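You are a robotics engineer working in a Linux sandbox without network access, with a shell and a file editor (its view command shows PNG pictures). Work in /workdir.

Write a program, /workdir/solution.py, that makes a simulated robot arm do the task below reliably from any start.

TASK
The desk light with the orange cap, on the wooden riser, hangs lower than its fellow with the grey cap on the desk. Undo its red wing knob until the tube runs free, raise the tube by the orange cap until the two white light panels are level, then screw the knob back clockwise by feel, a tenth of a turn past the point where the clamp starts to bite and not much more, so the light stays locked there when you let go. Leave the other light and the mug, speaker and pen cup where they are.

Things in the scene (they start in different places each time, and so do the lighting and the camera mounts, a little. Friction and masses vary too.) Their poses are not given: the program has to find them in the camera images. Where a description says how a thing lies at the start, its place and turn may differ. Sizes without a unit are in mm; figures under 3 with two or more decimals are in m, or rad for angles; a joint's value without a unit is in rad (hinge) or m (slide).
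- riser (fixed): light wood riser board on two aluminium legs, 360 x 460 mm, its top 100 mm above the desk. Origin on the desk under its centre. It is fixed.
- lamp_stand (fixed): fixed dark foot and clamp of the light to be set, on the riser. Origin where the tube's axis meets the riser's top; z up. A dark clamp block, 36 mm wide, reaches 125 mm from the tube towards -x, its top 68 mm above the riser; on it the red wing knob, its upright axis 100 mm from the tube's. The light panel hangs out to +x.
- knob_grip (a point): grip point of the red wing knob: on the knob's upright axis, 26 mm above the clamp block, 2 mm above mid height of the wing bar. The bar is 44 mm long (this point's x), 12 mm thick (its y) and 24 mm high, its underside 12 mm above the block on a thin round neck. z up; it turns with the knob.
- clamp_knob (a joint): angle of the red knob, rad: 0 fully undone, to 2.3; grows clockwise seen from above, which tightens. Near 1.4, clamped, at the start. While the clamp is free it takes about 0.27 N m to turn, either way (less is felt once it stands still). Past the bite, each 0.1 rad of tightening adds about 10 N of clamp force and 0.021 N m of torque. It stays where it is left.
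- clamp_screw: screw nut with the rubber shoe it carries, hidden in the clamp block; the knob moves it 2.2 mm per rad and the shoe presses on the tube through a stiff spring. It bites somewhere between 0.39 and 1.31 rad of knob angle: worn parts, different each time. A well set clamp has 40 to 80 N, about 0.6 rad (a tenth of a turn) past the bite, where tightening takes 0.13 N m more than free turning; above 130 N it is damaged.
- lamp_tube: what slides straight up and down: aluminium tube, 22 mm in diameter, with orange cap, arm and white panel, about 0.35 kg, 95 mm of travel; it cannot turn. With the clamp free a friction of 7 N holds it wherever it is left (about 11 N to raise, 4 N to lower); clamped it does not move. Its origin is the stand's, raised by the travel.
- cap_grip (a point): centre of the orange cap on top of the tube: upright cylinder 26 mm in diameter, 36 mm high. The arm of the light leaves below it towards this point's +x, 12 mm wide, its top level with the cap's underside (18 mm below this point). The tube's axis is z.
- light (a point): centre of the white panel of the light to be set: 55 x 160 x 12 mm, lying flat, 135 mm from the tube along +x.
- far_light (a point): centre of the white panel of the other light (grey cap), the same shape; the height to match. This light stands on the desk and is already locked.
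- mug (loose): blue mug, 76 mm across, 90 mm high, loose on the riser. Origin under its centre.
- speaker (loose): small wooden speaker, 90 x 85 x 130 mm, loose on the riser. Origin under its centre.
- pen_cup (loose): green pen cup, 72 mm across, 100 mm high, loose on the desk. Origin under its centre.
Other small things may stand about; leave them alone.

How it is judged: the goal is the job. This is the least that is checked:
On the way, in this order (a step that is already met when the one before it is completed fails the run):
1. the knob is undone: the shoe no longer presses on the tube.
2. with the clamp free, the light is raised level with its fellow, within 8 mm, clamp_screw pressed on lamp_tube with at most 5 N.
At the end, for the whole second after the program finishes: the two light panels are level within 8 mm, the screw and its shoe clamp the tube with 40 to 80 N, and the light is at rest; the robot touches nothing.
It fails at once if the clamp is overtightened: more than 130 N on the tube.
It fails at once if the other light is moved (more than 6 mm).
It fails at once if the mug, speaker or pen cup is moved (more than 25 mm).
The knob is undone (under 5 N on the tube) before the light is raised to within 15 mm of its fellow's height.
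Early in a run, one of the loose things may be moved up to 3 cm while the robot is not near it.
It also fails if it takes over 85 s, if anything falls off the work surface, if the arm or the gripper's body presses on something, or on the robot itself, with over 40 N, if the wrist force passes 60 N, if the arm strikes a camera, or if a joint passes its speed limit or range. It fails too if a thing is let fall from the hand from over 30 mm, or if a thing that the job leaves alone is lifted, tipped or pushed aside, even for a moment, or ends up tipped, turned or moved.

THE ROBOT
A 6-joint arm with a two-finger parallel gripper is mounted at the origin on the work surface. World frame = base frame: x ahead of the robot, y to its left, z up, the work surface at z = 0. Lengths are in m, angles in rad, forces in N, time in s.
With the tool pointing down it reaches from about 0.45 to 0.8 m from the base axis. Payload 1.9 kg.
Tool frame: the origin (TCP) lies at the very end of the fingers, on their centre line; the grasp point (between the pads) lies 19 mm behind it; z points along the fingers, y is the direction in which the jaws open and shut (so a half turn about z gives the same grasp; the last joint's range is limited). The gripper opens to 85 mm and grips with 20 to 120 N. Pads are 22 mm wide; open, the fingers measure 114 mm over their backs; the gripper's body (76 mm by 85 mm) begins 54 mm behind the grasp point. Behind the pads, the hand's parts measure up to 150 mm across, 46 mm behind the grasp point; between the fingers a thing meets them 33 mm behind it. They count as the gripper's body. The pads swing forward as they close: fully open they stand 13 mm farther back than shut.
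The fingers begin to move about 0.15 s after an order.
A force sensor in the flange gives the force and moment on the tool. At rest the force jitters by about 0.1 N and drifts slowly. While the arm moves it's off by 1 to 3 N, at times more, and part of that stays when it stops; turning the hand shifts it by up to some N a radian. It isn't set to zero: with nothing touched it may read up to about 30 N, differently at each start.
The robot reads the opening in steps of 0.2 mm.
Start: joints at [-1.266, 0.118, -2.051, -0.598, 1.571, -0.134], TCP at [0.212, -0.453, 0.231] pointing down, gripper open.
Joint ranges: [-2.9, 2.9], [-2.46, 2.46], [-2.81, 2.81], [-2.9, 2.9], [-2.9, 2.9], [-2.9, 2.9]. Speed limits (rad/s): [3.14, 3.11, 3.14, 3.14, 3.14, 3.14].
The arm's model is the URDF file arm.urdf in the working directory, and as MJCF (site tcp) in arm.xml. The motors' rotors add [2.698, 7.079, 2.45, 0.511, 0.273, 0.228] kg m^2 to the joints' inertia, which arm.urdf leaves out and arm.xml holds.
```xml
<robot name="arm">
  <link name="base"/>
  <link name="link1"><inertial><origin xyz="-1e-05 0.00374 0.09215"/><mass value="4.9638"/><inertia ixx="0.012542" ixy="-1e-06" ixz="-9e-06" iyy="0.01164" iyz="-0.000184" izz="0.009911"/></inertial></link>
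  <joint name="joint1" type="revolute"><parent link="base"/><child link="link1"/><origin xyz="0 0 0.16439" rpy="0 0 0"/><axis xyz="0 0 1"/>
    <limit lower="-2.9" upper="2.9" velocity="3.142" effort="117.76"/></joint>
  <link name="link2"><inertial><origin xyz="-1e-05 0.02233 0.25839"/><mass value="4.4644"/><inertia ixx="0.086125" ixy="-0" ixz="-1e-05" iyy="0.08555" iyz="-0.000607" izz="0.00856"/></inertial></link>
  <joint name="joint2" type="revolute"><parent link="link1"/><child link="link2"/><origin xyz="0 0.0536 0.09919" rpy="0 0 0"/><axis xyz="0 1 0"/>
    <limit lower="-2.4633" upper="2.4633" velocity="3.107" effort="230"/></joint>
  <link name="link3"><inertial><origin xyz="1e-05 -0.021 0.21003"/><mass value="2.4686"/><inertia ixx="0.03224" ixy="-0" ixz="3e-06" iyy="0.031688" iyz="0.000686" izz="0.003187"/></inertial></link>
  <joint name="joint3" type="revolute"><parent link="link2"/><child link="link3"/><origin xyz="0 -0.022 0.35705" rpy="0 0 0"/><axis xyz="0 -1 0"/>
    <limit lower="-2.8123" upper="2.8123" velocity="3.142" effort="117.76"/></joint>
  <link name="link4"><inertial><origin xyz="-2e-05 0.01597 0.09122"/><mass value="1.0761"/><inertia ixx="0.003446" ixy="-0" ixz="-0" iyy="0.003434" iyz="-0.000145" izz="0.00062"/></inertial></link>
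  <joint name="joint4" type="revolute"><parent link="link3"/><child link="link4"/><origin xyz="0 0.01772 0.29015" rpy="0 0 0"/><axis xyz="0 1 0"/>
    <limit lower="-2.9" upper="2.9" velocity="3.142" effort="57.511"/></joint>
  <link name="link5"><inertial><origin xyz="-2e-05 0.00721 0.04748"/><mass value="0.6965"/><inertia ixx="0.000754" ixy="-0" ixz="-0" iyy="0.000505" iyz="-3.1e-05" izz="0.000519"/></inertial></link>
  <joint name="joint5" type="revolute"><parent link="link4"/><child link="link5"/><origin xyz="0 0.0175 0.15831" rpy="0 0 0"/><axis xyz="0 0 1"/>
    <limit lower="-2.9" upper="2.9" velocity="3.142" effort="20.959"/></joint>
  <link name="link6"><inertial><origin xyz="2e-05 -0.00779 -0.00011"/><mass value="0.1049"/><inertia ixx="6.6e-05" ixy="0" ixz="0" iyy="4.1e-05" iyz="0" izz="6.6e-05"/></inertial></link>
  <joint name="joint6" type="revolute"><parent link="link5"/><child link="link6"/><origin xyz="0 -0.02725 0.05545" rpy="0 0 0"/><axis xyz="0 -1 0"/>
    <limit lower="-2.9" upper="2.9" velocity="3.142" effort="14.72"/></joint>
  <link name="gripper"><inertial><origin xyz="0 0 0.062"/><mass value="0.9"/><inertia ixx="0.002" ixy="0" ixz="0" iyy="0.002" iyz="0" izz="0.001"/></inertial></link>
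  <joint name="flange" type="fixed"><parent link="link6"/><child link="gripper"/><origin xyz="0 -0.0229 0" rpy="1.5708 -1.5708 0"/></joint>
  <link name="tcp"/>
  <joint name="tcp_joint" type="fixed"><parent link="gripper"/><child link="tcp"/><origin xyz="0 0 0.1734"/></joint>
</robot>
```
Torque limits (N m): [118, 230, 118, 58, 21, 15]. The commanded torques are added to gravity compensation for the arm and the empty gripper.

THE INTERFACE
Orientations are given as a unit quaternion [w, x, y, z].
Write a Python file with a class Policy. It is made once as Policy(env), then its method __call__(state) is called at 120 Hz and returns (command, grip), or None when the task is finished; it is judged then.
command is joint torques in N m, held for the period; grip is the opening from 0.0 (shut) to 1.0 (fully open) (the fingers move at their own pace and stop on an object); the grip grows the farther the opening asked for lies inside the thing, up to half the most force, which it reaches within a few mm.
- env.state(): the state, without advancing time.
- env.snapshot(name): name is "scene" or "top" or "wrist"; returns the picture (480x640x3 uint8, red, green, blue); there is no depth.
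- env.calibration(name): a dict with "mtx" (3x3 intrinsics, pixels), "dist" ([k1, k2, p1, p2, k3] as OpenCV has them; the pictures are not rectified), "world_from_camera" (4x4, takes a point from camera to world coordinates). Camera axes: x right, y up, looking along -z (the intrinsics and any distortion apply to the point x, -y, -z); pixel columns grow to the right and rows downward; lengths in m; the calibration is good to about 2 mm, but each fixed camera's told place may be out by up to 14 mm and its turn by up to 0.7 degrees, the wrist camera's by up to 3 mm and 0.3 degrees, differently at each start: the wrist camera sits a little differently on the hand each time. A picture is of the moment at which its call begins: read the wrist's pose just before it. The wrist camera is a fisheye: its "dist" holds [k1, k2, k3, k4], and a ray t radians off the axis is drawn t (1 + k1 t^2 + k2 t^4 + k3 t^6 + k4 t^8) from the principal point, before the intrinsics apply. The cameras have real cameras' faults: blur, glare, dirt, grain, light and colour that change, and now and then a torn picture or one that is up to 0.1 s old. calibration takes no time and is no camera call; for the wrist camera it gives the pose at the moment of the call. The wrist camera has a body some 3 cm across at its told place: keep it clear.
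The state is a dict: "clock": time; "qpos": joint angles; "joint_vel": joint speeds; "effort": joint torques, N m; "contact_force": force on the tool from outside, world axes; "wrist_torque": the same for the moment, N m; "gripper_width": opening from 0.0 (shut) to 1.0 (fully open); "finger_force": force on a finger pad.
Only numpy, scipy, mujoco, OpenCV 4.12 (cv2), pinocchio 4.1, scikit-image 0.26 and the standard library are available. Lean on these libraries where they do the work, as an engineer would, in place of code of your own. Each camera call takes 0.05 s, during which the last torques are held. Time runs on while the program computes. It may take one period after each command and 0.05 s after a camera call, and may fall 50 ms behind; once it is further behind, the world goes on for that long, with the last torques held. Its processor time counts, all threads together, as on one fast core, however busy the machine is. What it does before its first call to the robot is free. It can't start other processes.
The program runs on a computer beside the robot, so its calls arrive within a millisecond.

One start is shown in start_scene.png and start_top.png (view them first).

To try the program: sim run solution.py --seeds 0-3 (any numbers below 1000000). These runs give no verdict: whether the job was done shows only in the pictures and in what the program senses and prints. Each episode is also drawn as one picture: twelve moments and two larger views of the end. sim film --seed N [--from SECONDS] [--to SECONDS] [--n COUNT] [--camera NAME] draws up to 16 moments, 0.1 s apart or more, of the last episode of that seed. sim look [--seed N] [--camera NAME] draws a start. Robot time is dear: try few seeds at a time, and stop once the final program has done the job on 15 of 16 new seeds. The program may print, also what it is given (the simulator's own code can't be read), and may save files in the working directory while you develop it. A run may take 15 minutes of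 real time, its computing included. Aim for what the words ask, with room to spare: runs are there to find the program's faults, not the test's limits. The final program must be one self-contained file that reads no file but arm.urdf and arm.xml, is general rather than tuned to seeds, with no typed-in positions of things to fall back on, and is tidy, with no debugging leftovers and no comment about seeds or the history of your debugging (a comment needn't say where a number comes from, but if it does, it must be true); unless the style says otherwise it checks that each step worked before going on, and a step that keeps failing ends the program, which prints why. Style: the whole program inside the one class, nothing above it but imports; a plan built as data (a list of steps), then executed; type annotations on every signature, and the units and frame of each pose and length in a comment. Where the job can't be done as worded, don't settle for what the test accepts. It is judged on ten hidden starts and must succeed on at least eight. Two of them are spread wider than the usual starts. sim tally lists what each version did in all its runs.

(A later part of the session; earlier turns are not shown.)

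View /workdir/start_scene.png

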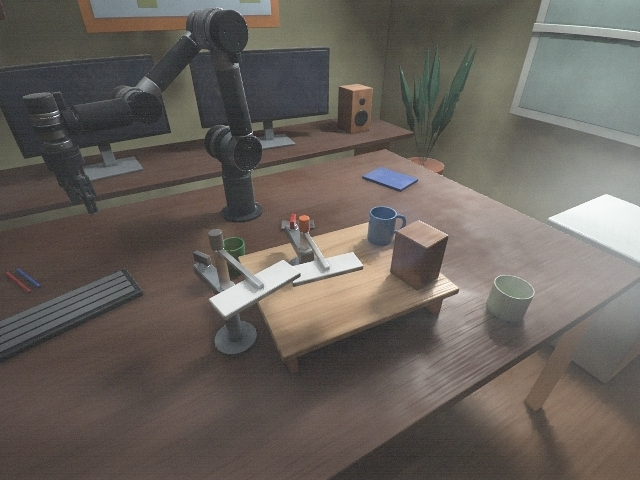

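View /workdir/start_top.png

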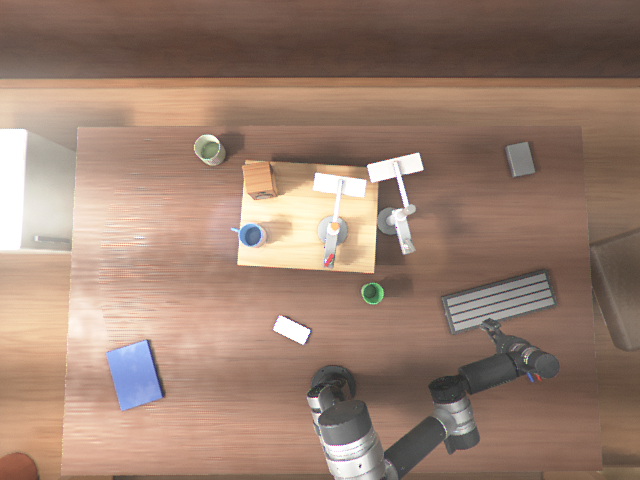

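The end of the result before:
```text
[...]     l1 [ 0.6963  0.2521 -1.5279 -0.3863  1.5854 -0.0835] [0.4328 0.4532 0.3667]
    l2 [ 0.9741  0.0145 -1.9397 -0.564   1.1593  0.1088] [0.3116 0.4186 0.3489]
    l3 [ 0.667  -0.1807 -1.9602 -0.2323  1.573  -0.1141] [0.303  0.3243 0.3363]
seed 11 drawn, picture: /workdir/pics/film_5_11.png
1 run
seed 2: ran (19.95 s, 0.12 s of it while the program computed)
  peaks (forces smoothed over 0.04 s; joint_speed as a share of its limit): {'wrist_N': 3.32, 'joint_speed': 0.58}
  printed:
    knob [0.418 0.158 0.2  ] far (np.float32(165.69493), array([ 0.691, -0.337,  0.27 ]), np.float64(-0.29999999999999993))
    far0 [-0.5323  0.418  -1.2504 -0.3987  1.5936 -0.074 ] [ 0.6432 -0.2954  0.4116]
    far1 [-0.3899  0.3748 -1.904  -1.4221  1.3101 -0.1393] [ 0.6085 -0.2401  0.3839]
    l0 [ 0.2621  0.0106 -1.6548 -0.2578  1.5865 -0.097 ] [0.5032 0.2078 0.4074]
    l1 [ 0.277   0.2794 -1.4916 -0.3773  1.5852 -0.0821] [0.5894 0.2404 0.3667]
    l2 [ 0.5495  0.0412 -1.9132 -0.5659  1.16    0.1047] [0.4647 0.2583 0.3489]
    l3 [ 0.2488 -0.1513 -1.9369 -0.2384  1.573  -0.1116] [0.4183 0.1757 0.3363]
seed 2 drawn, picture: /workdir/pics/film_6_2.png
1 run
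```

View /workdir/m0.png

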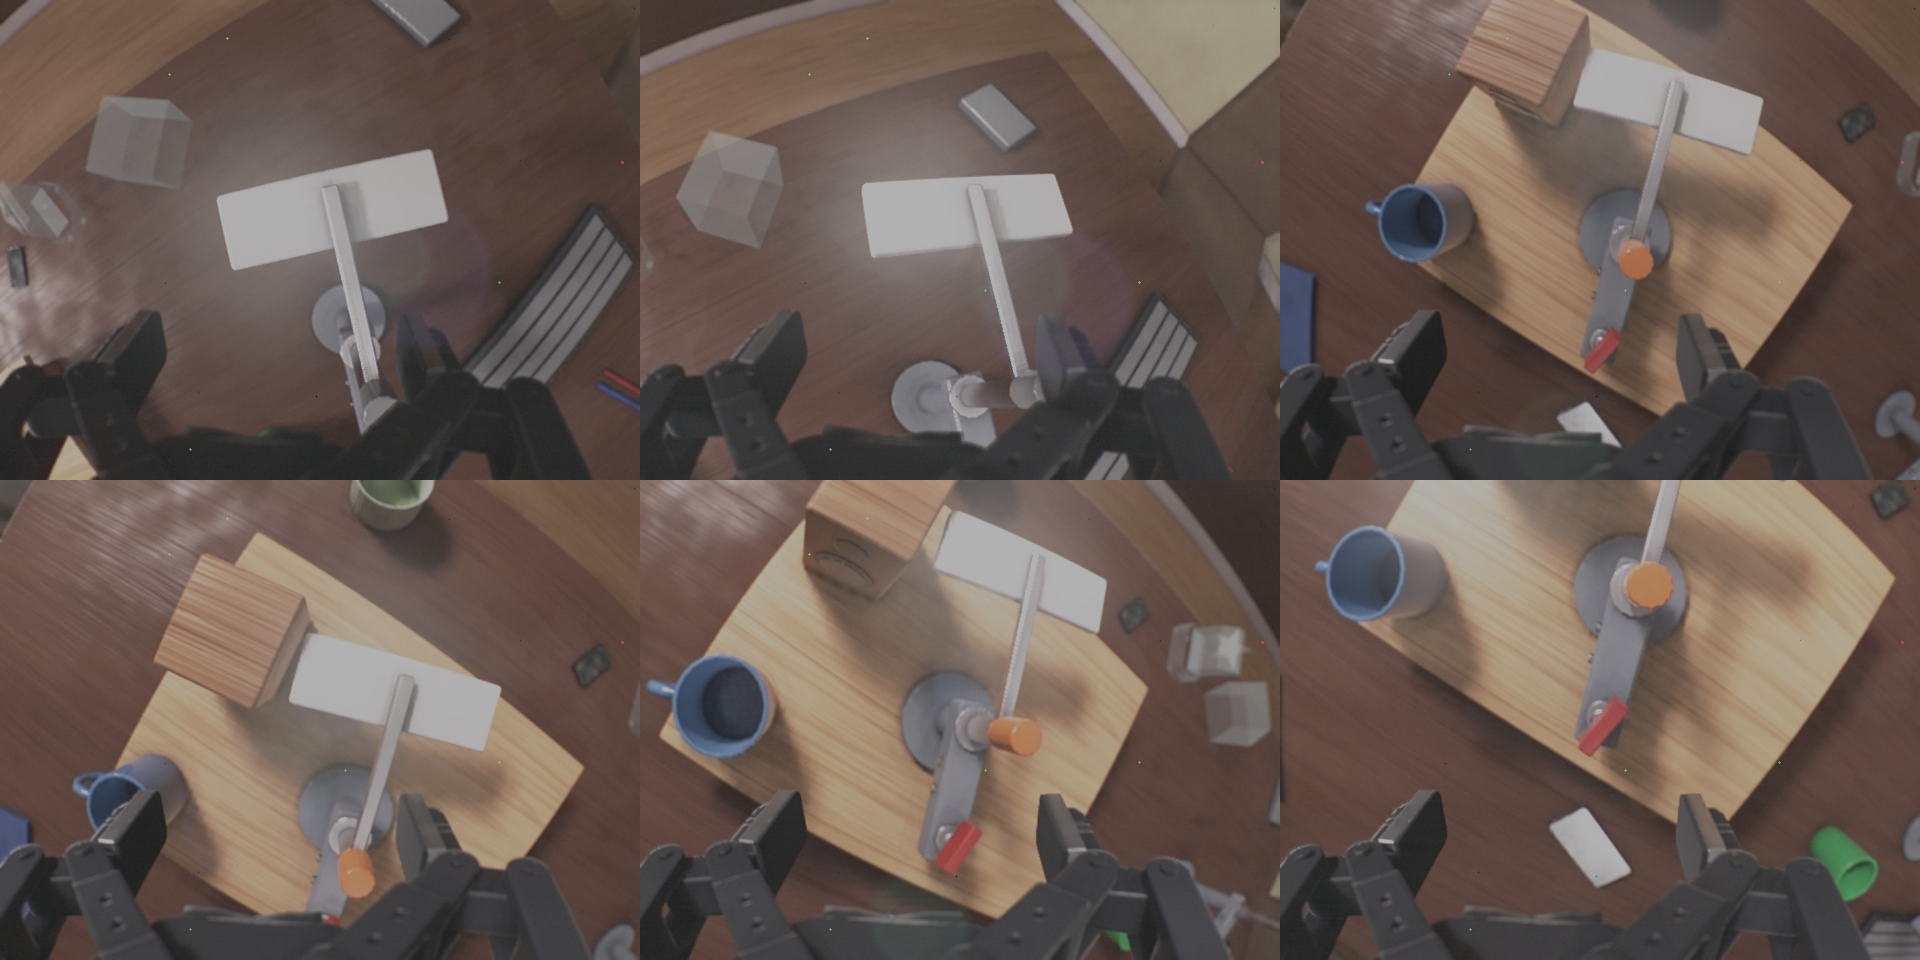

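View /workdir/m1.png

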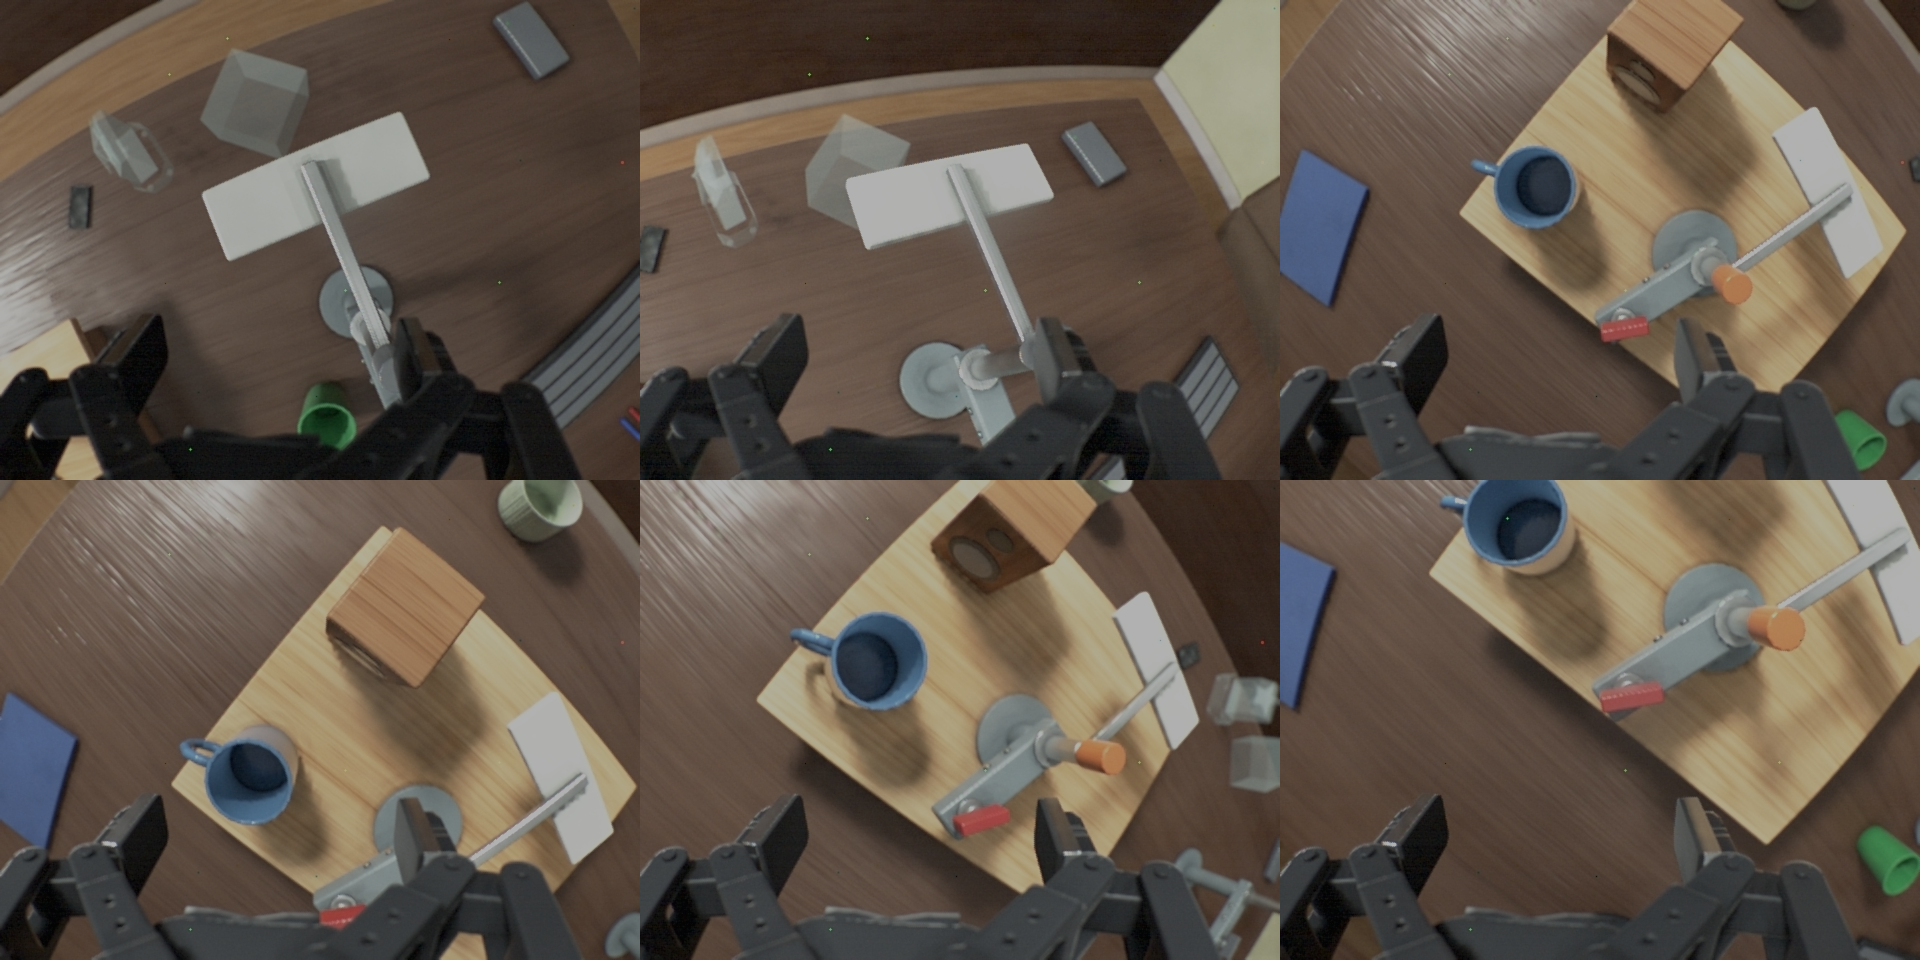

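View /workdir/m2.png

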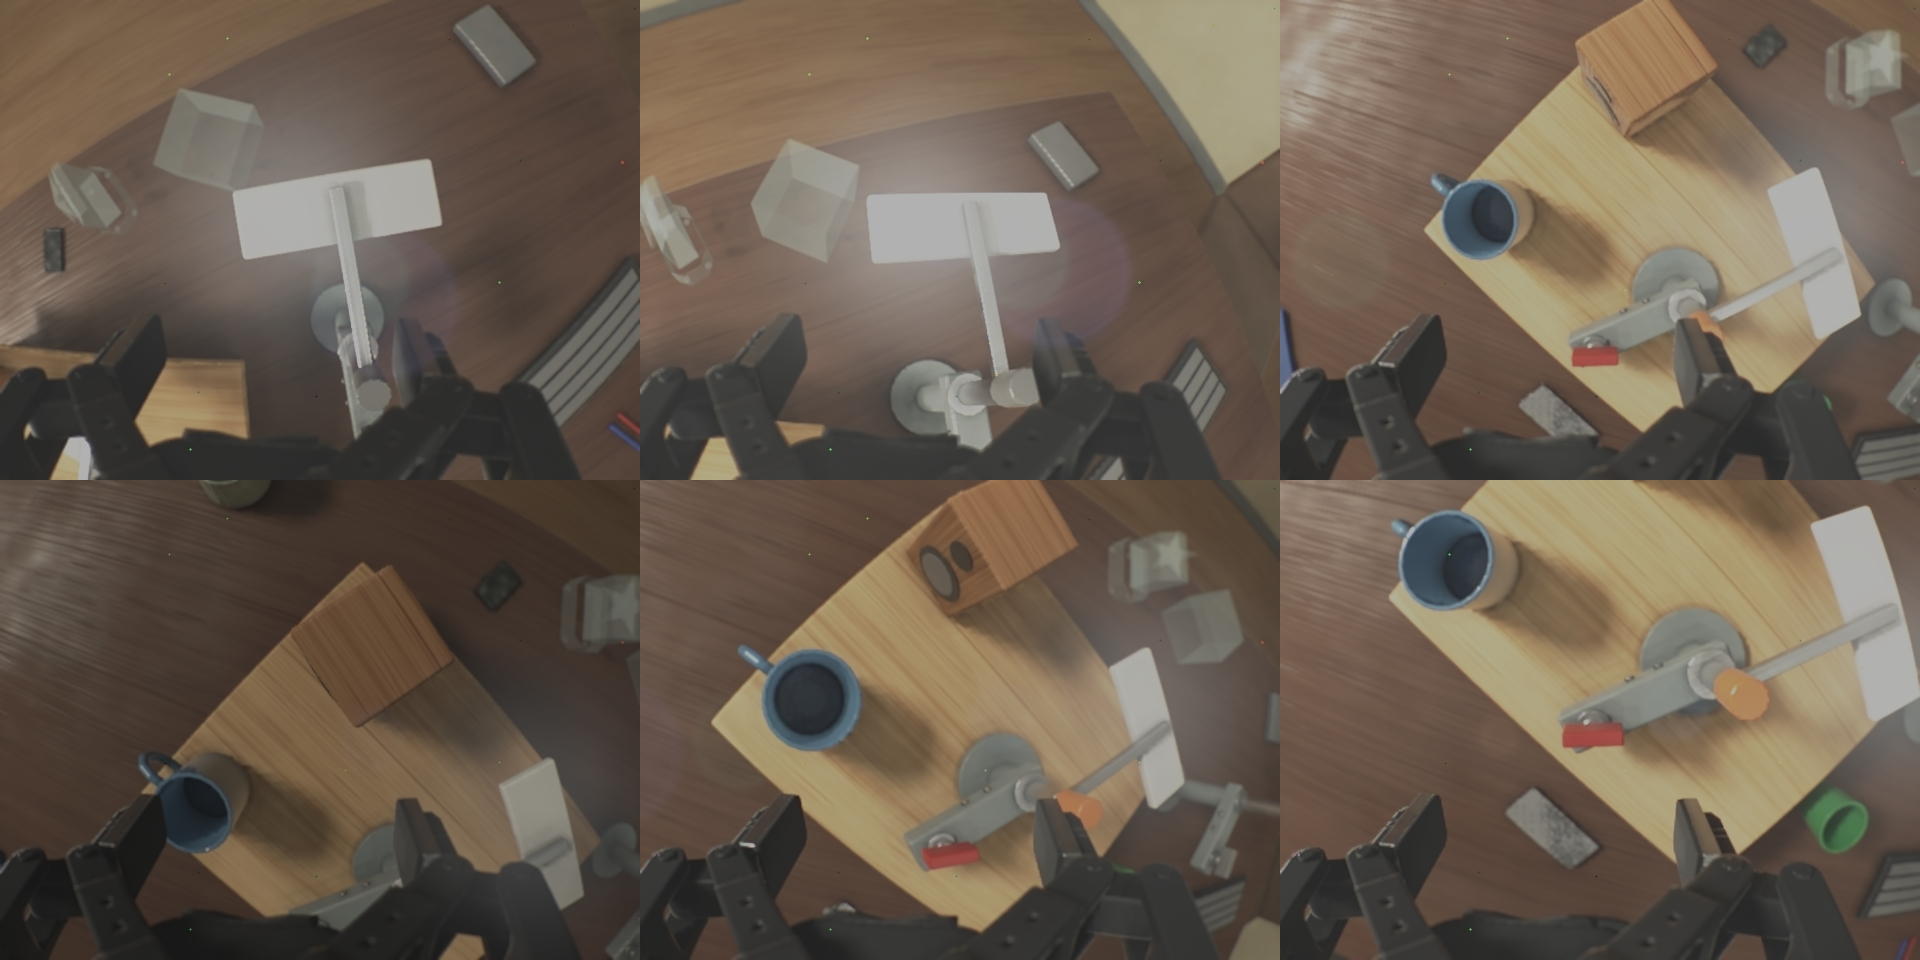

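```bash
cd /workdir; cat > dev/plot.py <<'E'
import numpy as np,cv2
def plot(series,w=620,h=260,title=''):
    im=np.full((h,w,3),255,np.uint8); X=np.concatenate([s[0] for s in series]); Y=np.concatenate([s[1] for s in series])
    x0,x1,y0,y1=X.min(),X.max()+1e-9,Y.min(),Y.max()+1e-9
    for k in range(6):
        y=int(h-20-(h-40)*k/5); cv2.line(im,(55,y),(w-10,y),(220,)*3); cv2.putText(im,'%.3f'%(y0+(y1-y0)*k/5),(0,y),0,.38,(0,0,0))
        x=int(55+(w-65)*k/5); cv2.line(im,(x,20),(x,h-20),(220,)*3); cv2.putText(im,'%.2f'%(x0+(x1-x0)*k/5),(x-25,h-5),0,.38,(0,0,0))
    for s,c in zip(series,[(200,0,0),(0,0,220),(0,150,0),(0,0,0),(200,0,200),(0,160,200)]*3):
        cv2.polylines(im,[np.c_[55+(s[0]-x0)/(x1-x0)*(w-65),h-20-(s[1]-y0)/(y1-y0)*(h-40)].astype(np.int32)],False,c,1,cv2.LINE_AA)
    cv2.putText(im,title,(60,14),0,.45,(0,0,0)); return im
E
python - <<'E'
import sys; sys.path.insert(0,'dev')
from plot import *
import pickle,glob
rows=[]
for f in sorted(glob.glob('data/c_*')):
    L=np.array(pickle.load(open(f,'rb'))['log']); A=L; L=L[-940:]; t=L[:,0]
    rows.append(np.hstack([plot([(t,L[:,30])],title='Mz',w=500),plot([(t,L[:,25+i]-L[0,25+i]) for i in range(3)],title='F',w=500),plot([(t,L[:,24])],title='tau6',w=500),plot([(A[:,0],1e3*(A[:,1+i]-A[:,7+i])) for i in range(6)],title='err',w=500)]))
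cv2.imwrite('m.png',np.vstack(rows))
E
```

View /workdir/m.png

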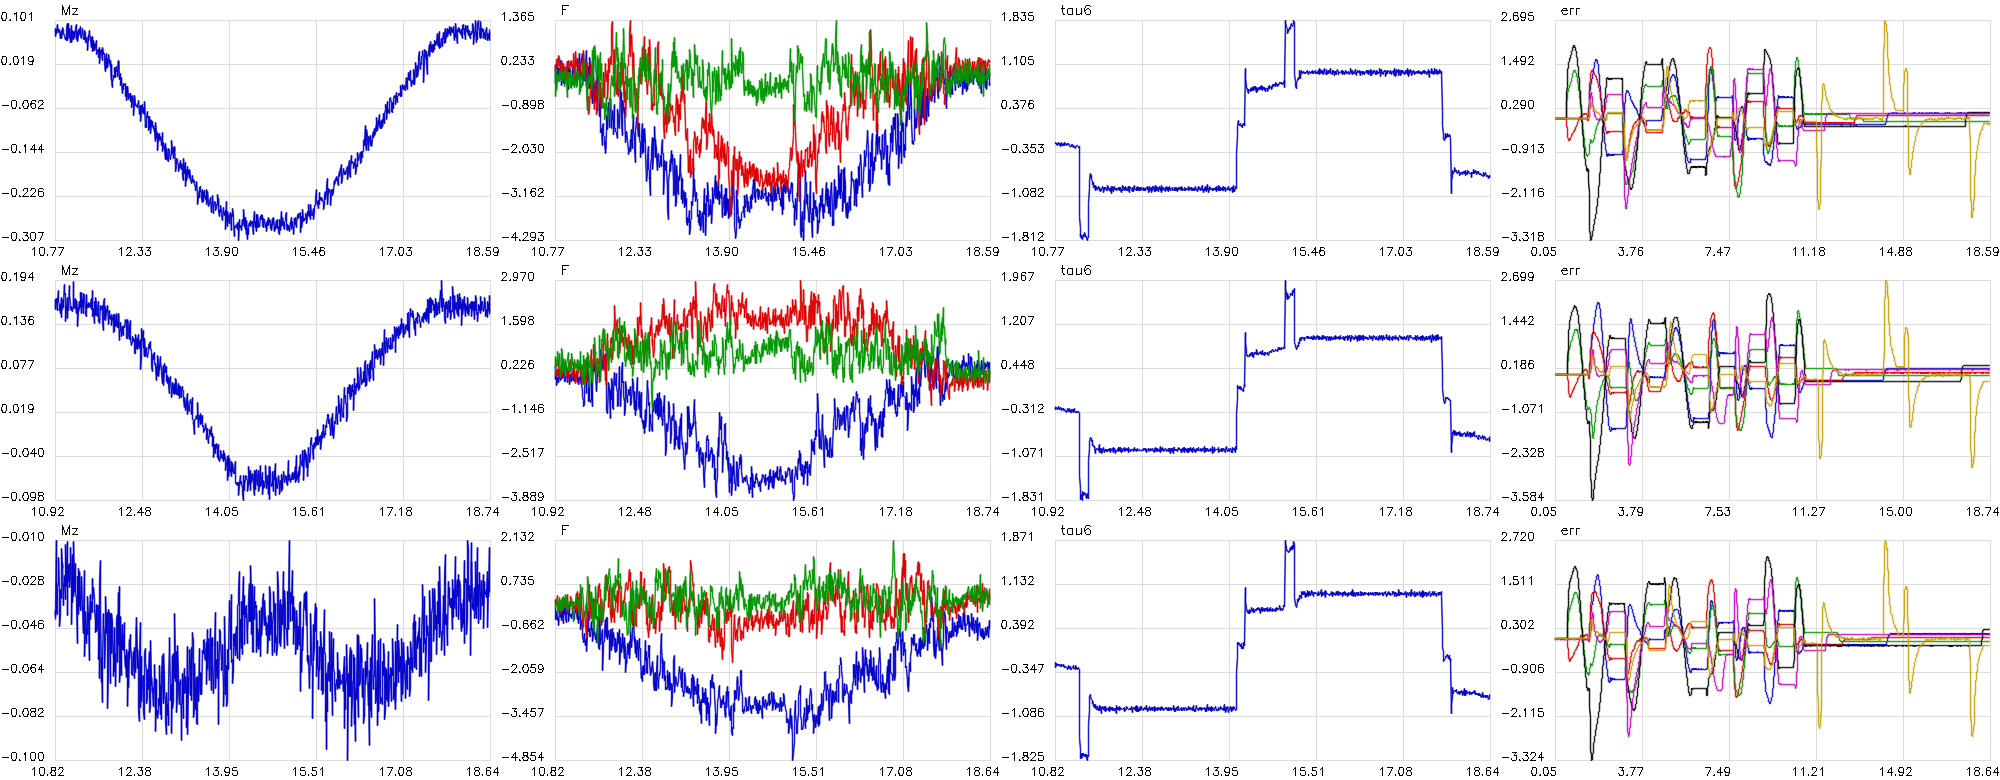

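```bash
cd /workdir; cat > dev/fit0.py <<'E'
import pickle,glob,numpy as np,cv2,time
from scipy.optimize import least_squares
from scipy.ndimage import map_coordinates
np.set_printoptions(precision=4,suppress=True,linewidth=200)
def cam(p,P):
    W=p['cal']['world_from_camera']; return (P-W[:3,3])@W[:3,:3]*[1,-1,-1]
def proj(p,P):
    C=cam(p,P); return cv2.fisheye.distortPoints((C[:,:2]/C[:,2:])[None],p['cal']['mtx'],p['cal']['dist'])[0]
def place(V,x):
    c,s=np.cos(x[3]),np.sin(x[3]); return V@np.array([[c,s,0],[-s,c,0],[0,0,1]])+x[:3]
def box(a,b,c): return np.array([[i*a/2,j*b/2,k*c/2] for i in(-1,1) for j in(-1,1) for k in(-1,1)])
cyl=np.array([[.013*np.cos(t),.013*np.sin(t),z] for t in np.arange(24)*np.pi/12 for z in(-.018,.018)])
def edges(p,F,V,x,R):
    C=cam(p,place(V,x)); h=cv2.convexHull((C[:,:2]/C[:,2:]).astype(np.float32),returnPoints=False).ravel()
    uv=proj(p,place(V,x)); pts=[];d=[]
    for a,b in zip(h,np.roll(h,-1)):
        n=max(1,int(np.linalg.norm(uv[a]-uv[b])/4)); 
        for t in (np.arange(n)+.5)/n: pts.append(V[a]+t*(V[b]-V[a])); d.append(V[b]-V[a])
    pts=np.array(pts); u=proj(p,place(pts,x)); t=proj(p,place(pts+.01*np.array(d),x))-u; n=np.c_[t[:,1],-t[:,0]]; n/=np.linalg.norm(n,axis=1)[:,None]
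    n*=np.sign(((u-u.mean(0))*n).sum(1))[:,None]
    s=np.arange(-R,R+.01,.25); S=u[:,None]+s[None,:,None]*n[:,None]
    g=-np.gradient(map_coordinates(F,[S[...,1],S[...,0]],order=1,mode='nearest'),axis=1)*4
    from scipy.ndimage import gaussian_filter1d
    g=gaussian_filter1d(g,2,axis=1)
    k=g.argmax(1); ok=(g.max(1)>2.5)&(k>0)&(k<len(s)-1)&(u[:,1]<330+0*u[:,0])|((g.max(1)>5)&(k>0)&(k<len(s)-1)&(abs(u[:,0]-290)<100))
    return pts[ok],n[ok],(u+s[k][:,None]*n)[ok]
def feat(p,k):
    o=cv2.GaussianBlur(p['img'].astype(np.float32),(0,0),.8)
    return o.min(2) if k=='w' else o[...,0]-o[...,1]
def fit(ps,k,V,x,Rs=(14,8,4,3),grow=False):
    Fs=[feat(p,k) for p in ps]; x=np.r_[x[:4],0]
    for R in Rs:
        E=[edges(p,F,V,x,R) for p,F in zip(ps,Fs)]
        f=lambda x: np.concatenate([((proj(p,place(e[0],x))-e[2])*e[1]).sum(1)+x[4]*grow for p,e in zip(ps,E) if len(e[0])]+[[x[4]*.1,(x[3])*1e-3]])
        r=least_squares(f,x,loss='cauchy',f_scale=R/5,x_scale=[1e-3]*3+[.01,1]); x=r.x
    return x,np.median(abs(r.fun)).round(2),len(r.fun)
def hit(p,uv,z):
    r=cv2.fisheye.undistortPoints(np.array([[uv]],float),p['cal']['mtx'],p['cal']['dist'])[0,0]; W=p['cal']['world_from_camera']; d=W[:3,:3]@[r[0],-r[1],-1]; return W[:3,3]+d*(z-W[2,3])/d[2]
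if __name__=='__main__':
  I=[((322,352),(355,260),(388,102)),((344,329),(453,286),(548,193)),((315,357),(428,333),(534,252))]
  for f,(k,c,pn) in zip(sorted(glob.glob('data/c_*')),I):
    D=pickle.load(open(f,'rb')); v={p['tag']:p for p in D['pics']}
    print(f); P=box(.055,.16,.012)
    x=np.r_[D['rough'][1],D['rough'][2]]; x=fit([v['far0']],'w',P,x,(30,20,10,5))[0]
    for t in (['far0'],['far1'],['far0','far1']): print(t,*fit([v[i] for i in t],'w',P,x))
    print('grow',*fit([v[i] for i in t],'w',P,x,grow=True))
    K=hit(v['l0'],k,.195); Pn=hit(v['l0'],pn,.21); yaw=np.arctan2(*(Pn-K)[1::-1]); x=fit([v['l0']],'w',P,np.r_[Pn,yaw],(20,10,5))[0]
    for t in (['l0'],['l1'],['l2'],['l0','l1','l2']): print(t,*fit([v[i] for i in t],'w',P,x))
    xp,*r=fit([v[i] for i in t],'w',P,x,grow=True); print('grow',xp,r)
    for g in (0,1):
        xk,*r=fit([v[i] for i in('l0','l2','l3')],'r',box(.044,.012,.024),np.r_[K,yaw-.35],grow=g); print('knob',xk,r,'rel yaw',xk[3]-xp[3],'dist',np.linalg.norm((xk-xp)[:2]),'lamp rel radial',xp[3]-np.arctan2(xk[1],xk[0]))
        xc,*r=fit([v[i] for i in('l0','l2','l3')],'r',cyl,np.r_[xk[:2]+(xp-xk)[:2]*100/235,xp[2]+.036,0],grow=g); print('cap',xc,r,'dz',xc[2]-xp[2],np.linalg.norm((xk-xc)[:2]))
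  im=v['l2']['img'][...,::-1]; a=cv2.resize(im[150:400,260:580],None,fx=3,fy=3,interpolation=cv2.INTER_CUBIC)
  for V,x in((P,xp),(box(.044,.012,.024),xk),(cyl,xc)):
    for u in proj(v['l2'],place(V,x)): cv2.circle(a,tuple(((u-[260,150]+.5)*3).astype(int)),2,(0,255,0),-1)
  b=cv2.resize(v['far1']['img'][150:400,180:500,::-1],None,fx=3,fy=3,interpolation=cv2.INTER_CUBIC)
  cv2.imwrite('m.png',np.hstack([a,b]))
E
python dev/fit0.py
```

View /workdir/m.png

```text
data/c_1799214032536.pkl
['far0'] [ 0.614  -0.4065  0.2697 -0.3467  0.    ] 0.24 145
['far1'] [ 0.6194 -0.4108  0.2603 -0.3417  0.    ] 0.23 107
['far0', 'far1'] [ 0.6138 -0.4068  0.2718 -0.3461  0.    ] 0.31 229
grow [ 0.6139 -0.4062  0.2738 -0.3469 -0.8941] 0.18 250
['l0'] [0.6389 0.3233 0.1839 0.3142 0.    ] 0.12 98
['l1'] [0.6317 0.3267 0.2002 0.3145 0.    ] 0.25 130
['l2'] [0.649  0.3226 0.1778 0.3133 0.    ] 0.01 91
['l0', 'l1', 'l2'] [0.6316 0.327  0.2028 0.3138 0.    ] 0.4 265
grow [ 0.6316  0.3276  0.2056  0.3121 -1.2984] [np.float64(0.37), 282]
knob [ 0.4072  0.2545  0.1893 -0.0713  0.    ] [np.float64(0.61), 100] rel yaw -0.3834527461758598 dist 0.23607278234222714 lamp rel radial -0.24657849454142194
cap [0.5027 0.2854 0.2381 0.0384 0.    ] [np.float64(0.36), 79] dz 0.03242535929581919 0.10041691719760254
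knob [ 0.4076  0.2552  0.1928 -0.1029 -1.1494] [np.float64(0.36), 108] rel yaw -0.41505563920549116 dist 0.23551796932320115 lamp rel radial -0.24726459073208257
cap [ 0.5027  0.2855  0.2382  0.3244 -0.5244] [np.float64(0.31), 79] dz 0.03260822694662249 0.09982896424391825
data/c_1799214048836.pkl
['far0'] [ 0.6845 -0.2743  0.2657  0.0093  0.    ] 0.25 142
['far1'] [ 0.6953 -0.2796  0.2486  0.0077  0.    ] 0.03 103
['far0', 'far1'] [ 0.6842 -0.275   0.2686  0.0086  0.    ] 0.54 234
grow [ 0.6838 -0.2743  0.2714  0.0091 -1.1934] 0.18 241
['l0'] [ 0.572   0.2527  0.2038 -0.2069  0.    ] 0.08 65
['l1'] [ 0.5761  0.2411  0.1803 -0.2064  0.    ] 0.02 67
['l2'] [ 0.615   0.2299  0.1609 -0.2027  0.    ] 0.02 68
['l0', 'l1', 'l2'] [ 0.5713  0.2514  0.2029 -0.1989  0.    ] 0.39 159
grow [ 0.565   0.2584  0.2148 -0.2114 -1.8818] [np.float64(0.18), 53]
knob [ 0.3351  0.3011  0.1844 -0.6086  0.    ] [np.float64(0.5), 101] rel yaw -0.39719410450967174 dist 0.23381912459447596 lamp rel radial -0.9433603095680388
cap [0.4339 0.2827 0.2426 0.0644 0.    ] [np.float64(0.46), 93] dz 0.027852656458039193 0.10044821833626492
knob [ 0.3363  0.3029  0.1917 -0.6054 -1.0296] [np.float64(0.19), 108] rel yaw -0.39395158662307084 dist 0.2330418738423112 lamp rel radial -0.9446892660176234
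cap [ 0.4338  0.2828  0.2431  0.0369 -0.8195] [np.float64(0.44), 92] dz 0.02835957446982912 0.0995352279166899
data/c_1799214065206.pkl
['far0'] [ 0.6807 -0.3473  0.2399 -0.2817  0.    ] 0.08 133
['far1'] [ 0.6853 -0.3509  0.2323 -0.2813  0.    ] 0.08 102
['far0', 'far1'] [ 0.6805 -0.3476  0.2423 -0.2817  0.    ] 0.34 226
grow [ 0.6806 -0.3469  0.2453 -0.2816 -1.1828] 0.25 247
['l0'] [ 0.5722 -0.0105  0.1974 -0.7772  0.    ] 0.13 93
['l1'] [ 0.5686 -0.0166  0.1905 -0.7808  0.    ] 0.04 34
['l2'] [ 0.5776 -0.0207  0.1915 -0.7759  0.    ] 0.1 80
['l0', 'l1', 'l2'] [ 0.571  -0.0081  0.2039 -0.7752  0.    ] 0.59 205
grow [ 0.5707 -0.0051  0.2081 -0.775  -1.1794] [np.float64(0.19), 216]
knob [ 0.3993  0.1566  0.1793 -1.1713  0.    ] [np.float64(0.39), 95] rel yaw -0.39630990057779314 dist 0.23562570215985826 lamp rel radial -1.1487079663235082
cap [0.4743 0.0875 0.2384 0.5251 0.    ] [np.float64(0.25), 64] dz 0.030284439067453178 0.10194461609265106
knob [ 0.4034  0.1579  0.191  -1.1753 -1.2664] [np.float64(0.24), 109] rel yaw -0.40029885280094224 dist 0.23353626322559723 lamp rel radial -1.1480308814399824
cap [ 0.4744  0.0879  0.2393  0.0589 -0.1813] [np.float64(0.26), 64] dz 0.03115920517223869 0.0996754140481078
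```

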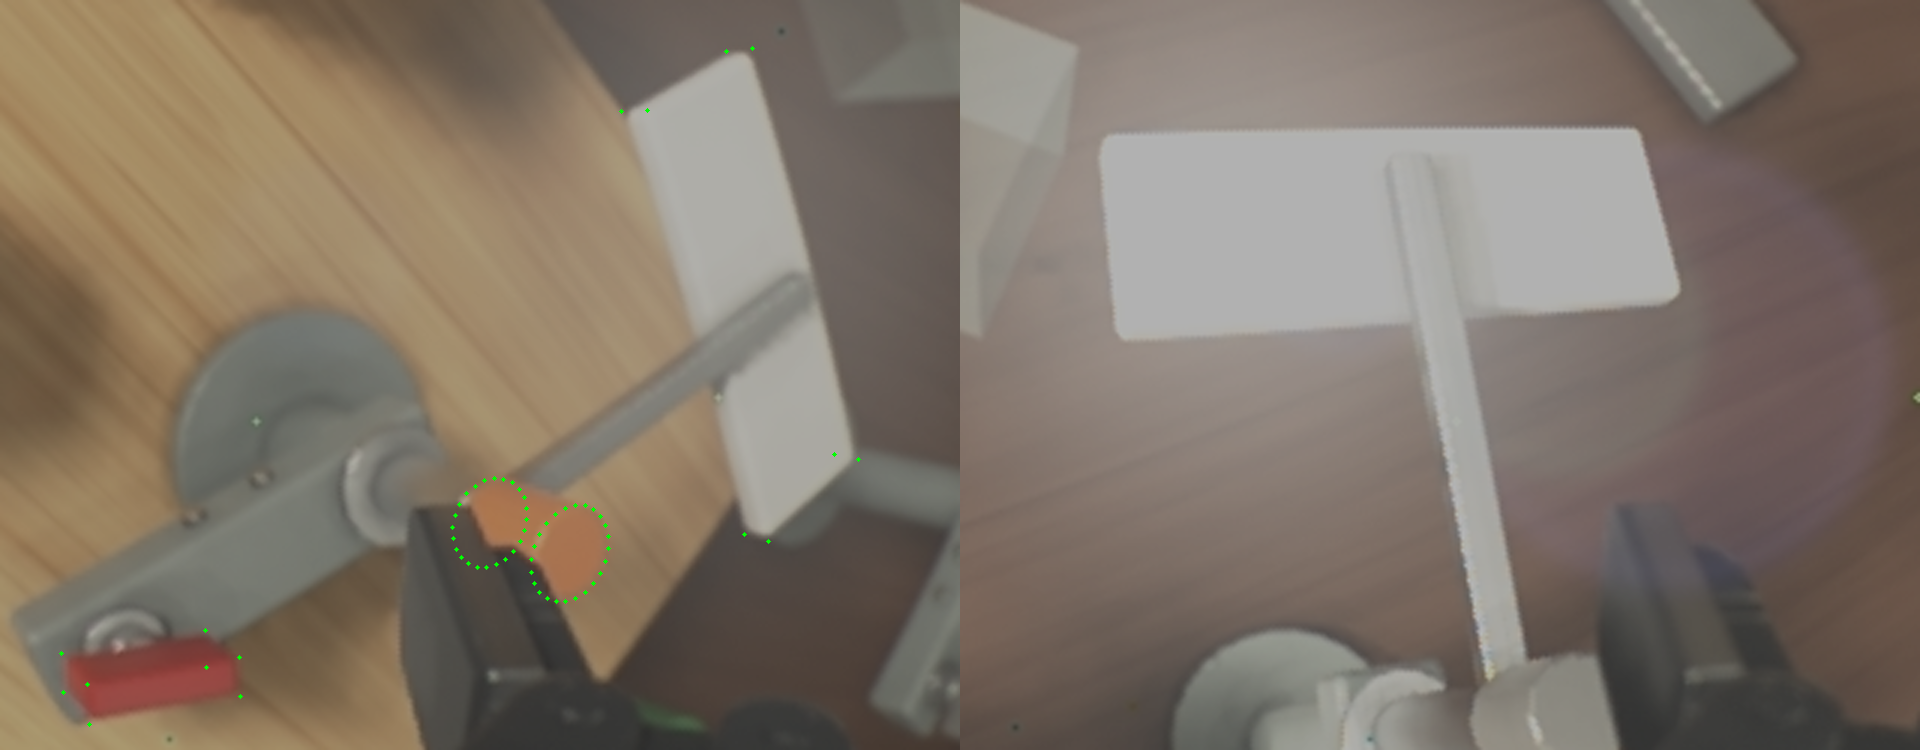

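```bash
cd /workdir; python - <<'E'
s=open('dev/fit0.py').read().split("if __name__")[0]
s=s.replace("def fit(ps,k,V,x,Rs=(14,8,4,3),grow=False):","def fit(ps,k,V,x,Rs=(14,10,8,8),grow=False,rr=0):").replace("+x[4]*grow for","+x[4]*grow+rr*419/np.linalg.norm(cam(p,place(e[0],x)),axis=1) for").replace("f_scale=R/5","f_scale=max(.6,R/5-1.2)")
exec(s)
I=[((322,352),(355,260),(388,102)),((344,329),(453,286),(548,193)),((315,357),(428,333),(534,252))]
for f,(k,c,pn) in zip(sorted(glob.glob('data/c_*')),I):
  D=pickle.load(open(f,'rb')); v={p['tag']:p for p in D['pics']}
  for r in (.002,.003,.004,.005):
    P=box(.055-2*r,.16-2*r,.012-2*r)
    x=np.r_[D['rough'][1],D['rough'][2]]; x=fit([v['far0']],'w',P,x,(30,20,10,8),rr=r)[0]
    o=[fit([v[i] for i in t],'w',P,x,rr=r) for t in (['far0'],['far1'],['far0','far1'])]; g=fit([v['far0'],v['far1']],'w',P,x,rr=r,grow=1)
    K=hit(v['l0'],k,.195); Pn=hit(v['l0'],pn,.21); yaw=np.arctan2(*(Pn-K)[1::-1]); x=fit([v['l0']],'w',P,np.r_[Pn,yaw],(20,10,8),rr=r)[0]
    o2=[fit([v[i] for i in t],'w',P,x,rr=r) for t in (['l0'],['l1'],['l2'],['l0','l1','l2'])]; g2=fit([v[i] for i in('l0','l1','l2')],'w',P,x,rr=r,grow=1)
    g3=fit([v[i] for i in('l0','l2','l3')],'r',box(.044-2*r,.012-2*r,.024-2*r),np.r_[K,yaw-.35],grow=1,rr=r)
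    print(r,np.array([a[0][2] for a in o]),g[0][[2,4]],g[1],'|',np.array([a[0][2] for a in o2]),g2[0][[2,4]],g2[1],'knob',g3[0][[2,4]],g3[1])
E
```

```text
0.002 [0.2717 0.2699 0.2733] [ 0.2749 -0.7097] 0.14 | [0.1894 0.2022 0.1856 0.2045] [ 0.2083 -1.63  ] 0.56 knob [ 0.1926 -0.4969] 0.18
0.003 [0.2726 0.274  0.2741] [ 0.2752 -0.5178] 0.15 | [0.1919 0.203  0.1895 0.2053] [ 0.2087 -1.4733] 0.45 knob [ 0.1925 -0.2263] 0.19
0.004 [0.2735 0.2755 0.2748] [ 0.2757 -0.3884] 0.22 | [0.1944 0.2039 0.1934 0.2061] [ 0.2088 -1.2221] 0.35 knob [0.1928 0.0994] 0.19
0.005 [0.2746 0.2765 0.2756] [ 0.2771 -0.7086] 0.17 | [0.1992 0.2047 0.1979 0.2069] [ 0.209  -0.9582] 0.26 knob [0.1926 0.3684] 0.32
0.002 [0.2679 0.2552 0.2702] [ 0.2723 -0.9161] 0.2 | [0.206  0.1871 0.1728 0.2055] [ 0.2138 -2.3826] 0.26 knob [ 0.1919 -0.4401] 0.16
0.003 [0.269  0.2587 0.2709] [ 0.2731 -0.843 ] 0.23 | [0.2073 0.1913 0.1786 0.2069] [ 0.2139 -2.0227] 0.25 knob [ 0.1913 -0.0963] 0.14
0.004 [0.2699 0.262  0.2716] [ 0.2737 -0.7533] 0.23 | [0.2086 0.1952 0.185  0.208 ] [ 0.2138 -1.6446] 0.19 knob [0.1917 0.2239] 0.17
0.005 [0.2709 0.2655 0.2724] [ 0.2747 -0.8023] 0.28 | [0.1966 0.1991 0.1908 0.2092] [ 0.2138 -1.284 ] 0.19 knob [0.192  0.4866] 0.15
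0.002 [0.2418 0.2423 0.2441] [ 0.2456 -0.6616] 0.12 | [0.206  0.1976 0.2045 0.2068] [ 0.2079 -0.3902] 0.17 knob [ 0.1913 -0.5968] 0.15
0.003 [0.2427 0.2441 0.2448] [ 0.2457 -0.4219] 0.12 | [0.2085 0.201  0.2069 0.2076] [ 0.2077 -0.0275] 0.15 knob [ 0.191  -0.2318] 0.18
0.004 [0.2436 0.2459 0.2454] [ 0.2457 -0.1658] 0.21 | [0.2109 0.2053 0.2093 0.2084] [0.2076 0.3399] 0.15 knob [0.1909 0.1488] 0.17
0.005 [0.2446 0.2477 0.2459] [0.2458 0.0375] 0.27 | [0.2162 0.2084 0.2158 0.2094] [0.2075 0.7059] 0.14 knob [0.1911 0.4909] 0.17
```

```bash
cd /workdir; python - <<'E'
s=open('dev/fit0.py').read().split("if __name__")[0]
s=s.replace("def fit(ps,k,V,x,Rs=(14,8,4,3),grow=False):","def fit(ps,k,V,x,Rs=(14,10,8,8),grow=False,rr=0):").replace("+x[4]*grow for","+x[4]*grow+rr*419/np.linalg.norm(cam(p,place(e[0],x)),axis=1) for").replace("f_scale=R/5","f_scale=max(.6,R/5-1.2)")
exec(s)
I=[((322,352),(355,260),(388,102)),((344,329),(453,286),(548,193)),((315,357),(428,333),(534,252))]
rows=[]
for f,(k,c,pn) in list(zip(sorted(glob.glob('data/c_*')),I))[:2]:
    D=pickle.load(open(f,'rb')); v={p['tag']:p for p in D['pics']}; r=.003
    P=box(.055-2*r,.16-2*r,.012-2*r)
    K=hit(v['l0'],k,.195); Pn=hit(v['l0'],pn,.21); yaw=np.arctan2(*(Pn-K)[1::-1]); x=fit([v[i] for i in('l0','l1','l2')],'w',P,np.r_[Pn,yaw],(20,10,8,8),rr=r,grow=1)[0]
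    xf=fit([v['far0'],v['far1']],'w',P,np.r_[D['rough'][1],D['rough'][2]],(30,20,10,8,8),rr=r,grow=1)[0]
    row=[]
    for t,xx in (('l0',x),('l1',x),('l2',x),('far1',xf)):
        p=v[t]; e=edges(p,feat(p,'w'),P,xx,8); c=proj(p,xx[None,:3])[0]; M=np.array([[2.2,0,250-2.2*c[0]],[0,2.2,250-2.2*c[1]]])
        a=cv2.warpAffine(p['img'][...,::-1].copy(),M,(500,500),flags=cv2.INTER_CUBIC)
        W=place(e[0],xx); m=proj(p,W)+e[1]*(r*419/np.linalg.norm(cam(p,W),axis=1))[:,None]
        for u in e[2]: cv2.circle(a,tuple((M@np.r_[u,1]).round().astype(int)),1,(0,0,255),-1)
        for u in m: cv2.circle(a,tuple((M@np.r_[u,1]).round().astype(int)),1,(0,255,0),-1)
        row.append(a)
    rows.append(np.hstack(row))
cv2.imwrite('m.png',np.vstack(rows))
E
```

View /workdir/m.png

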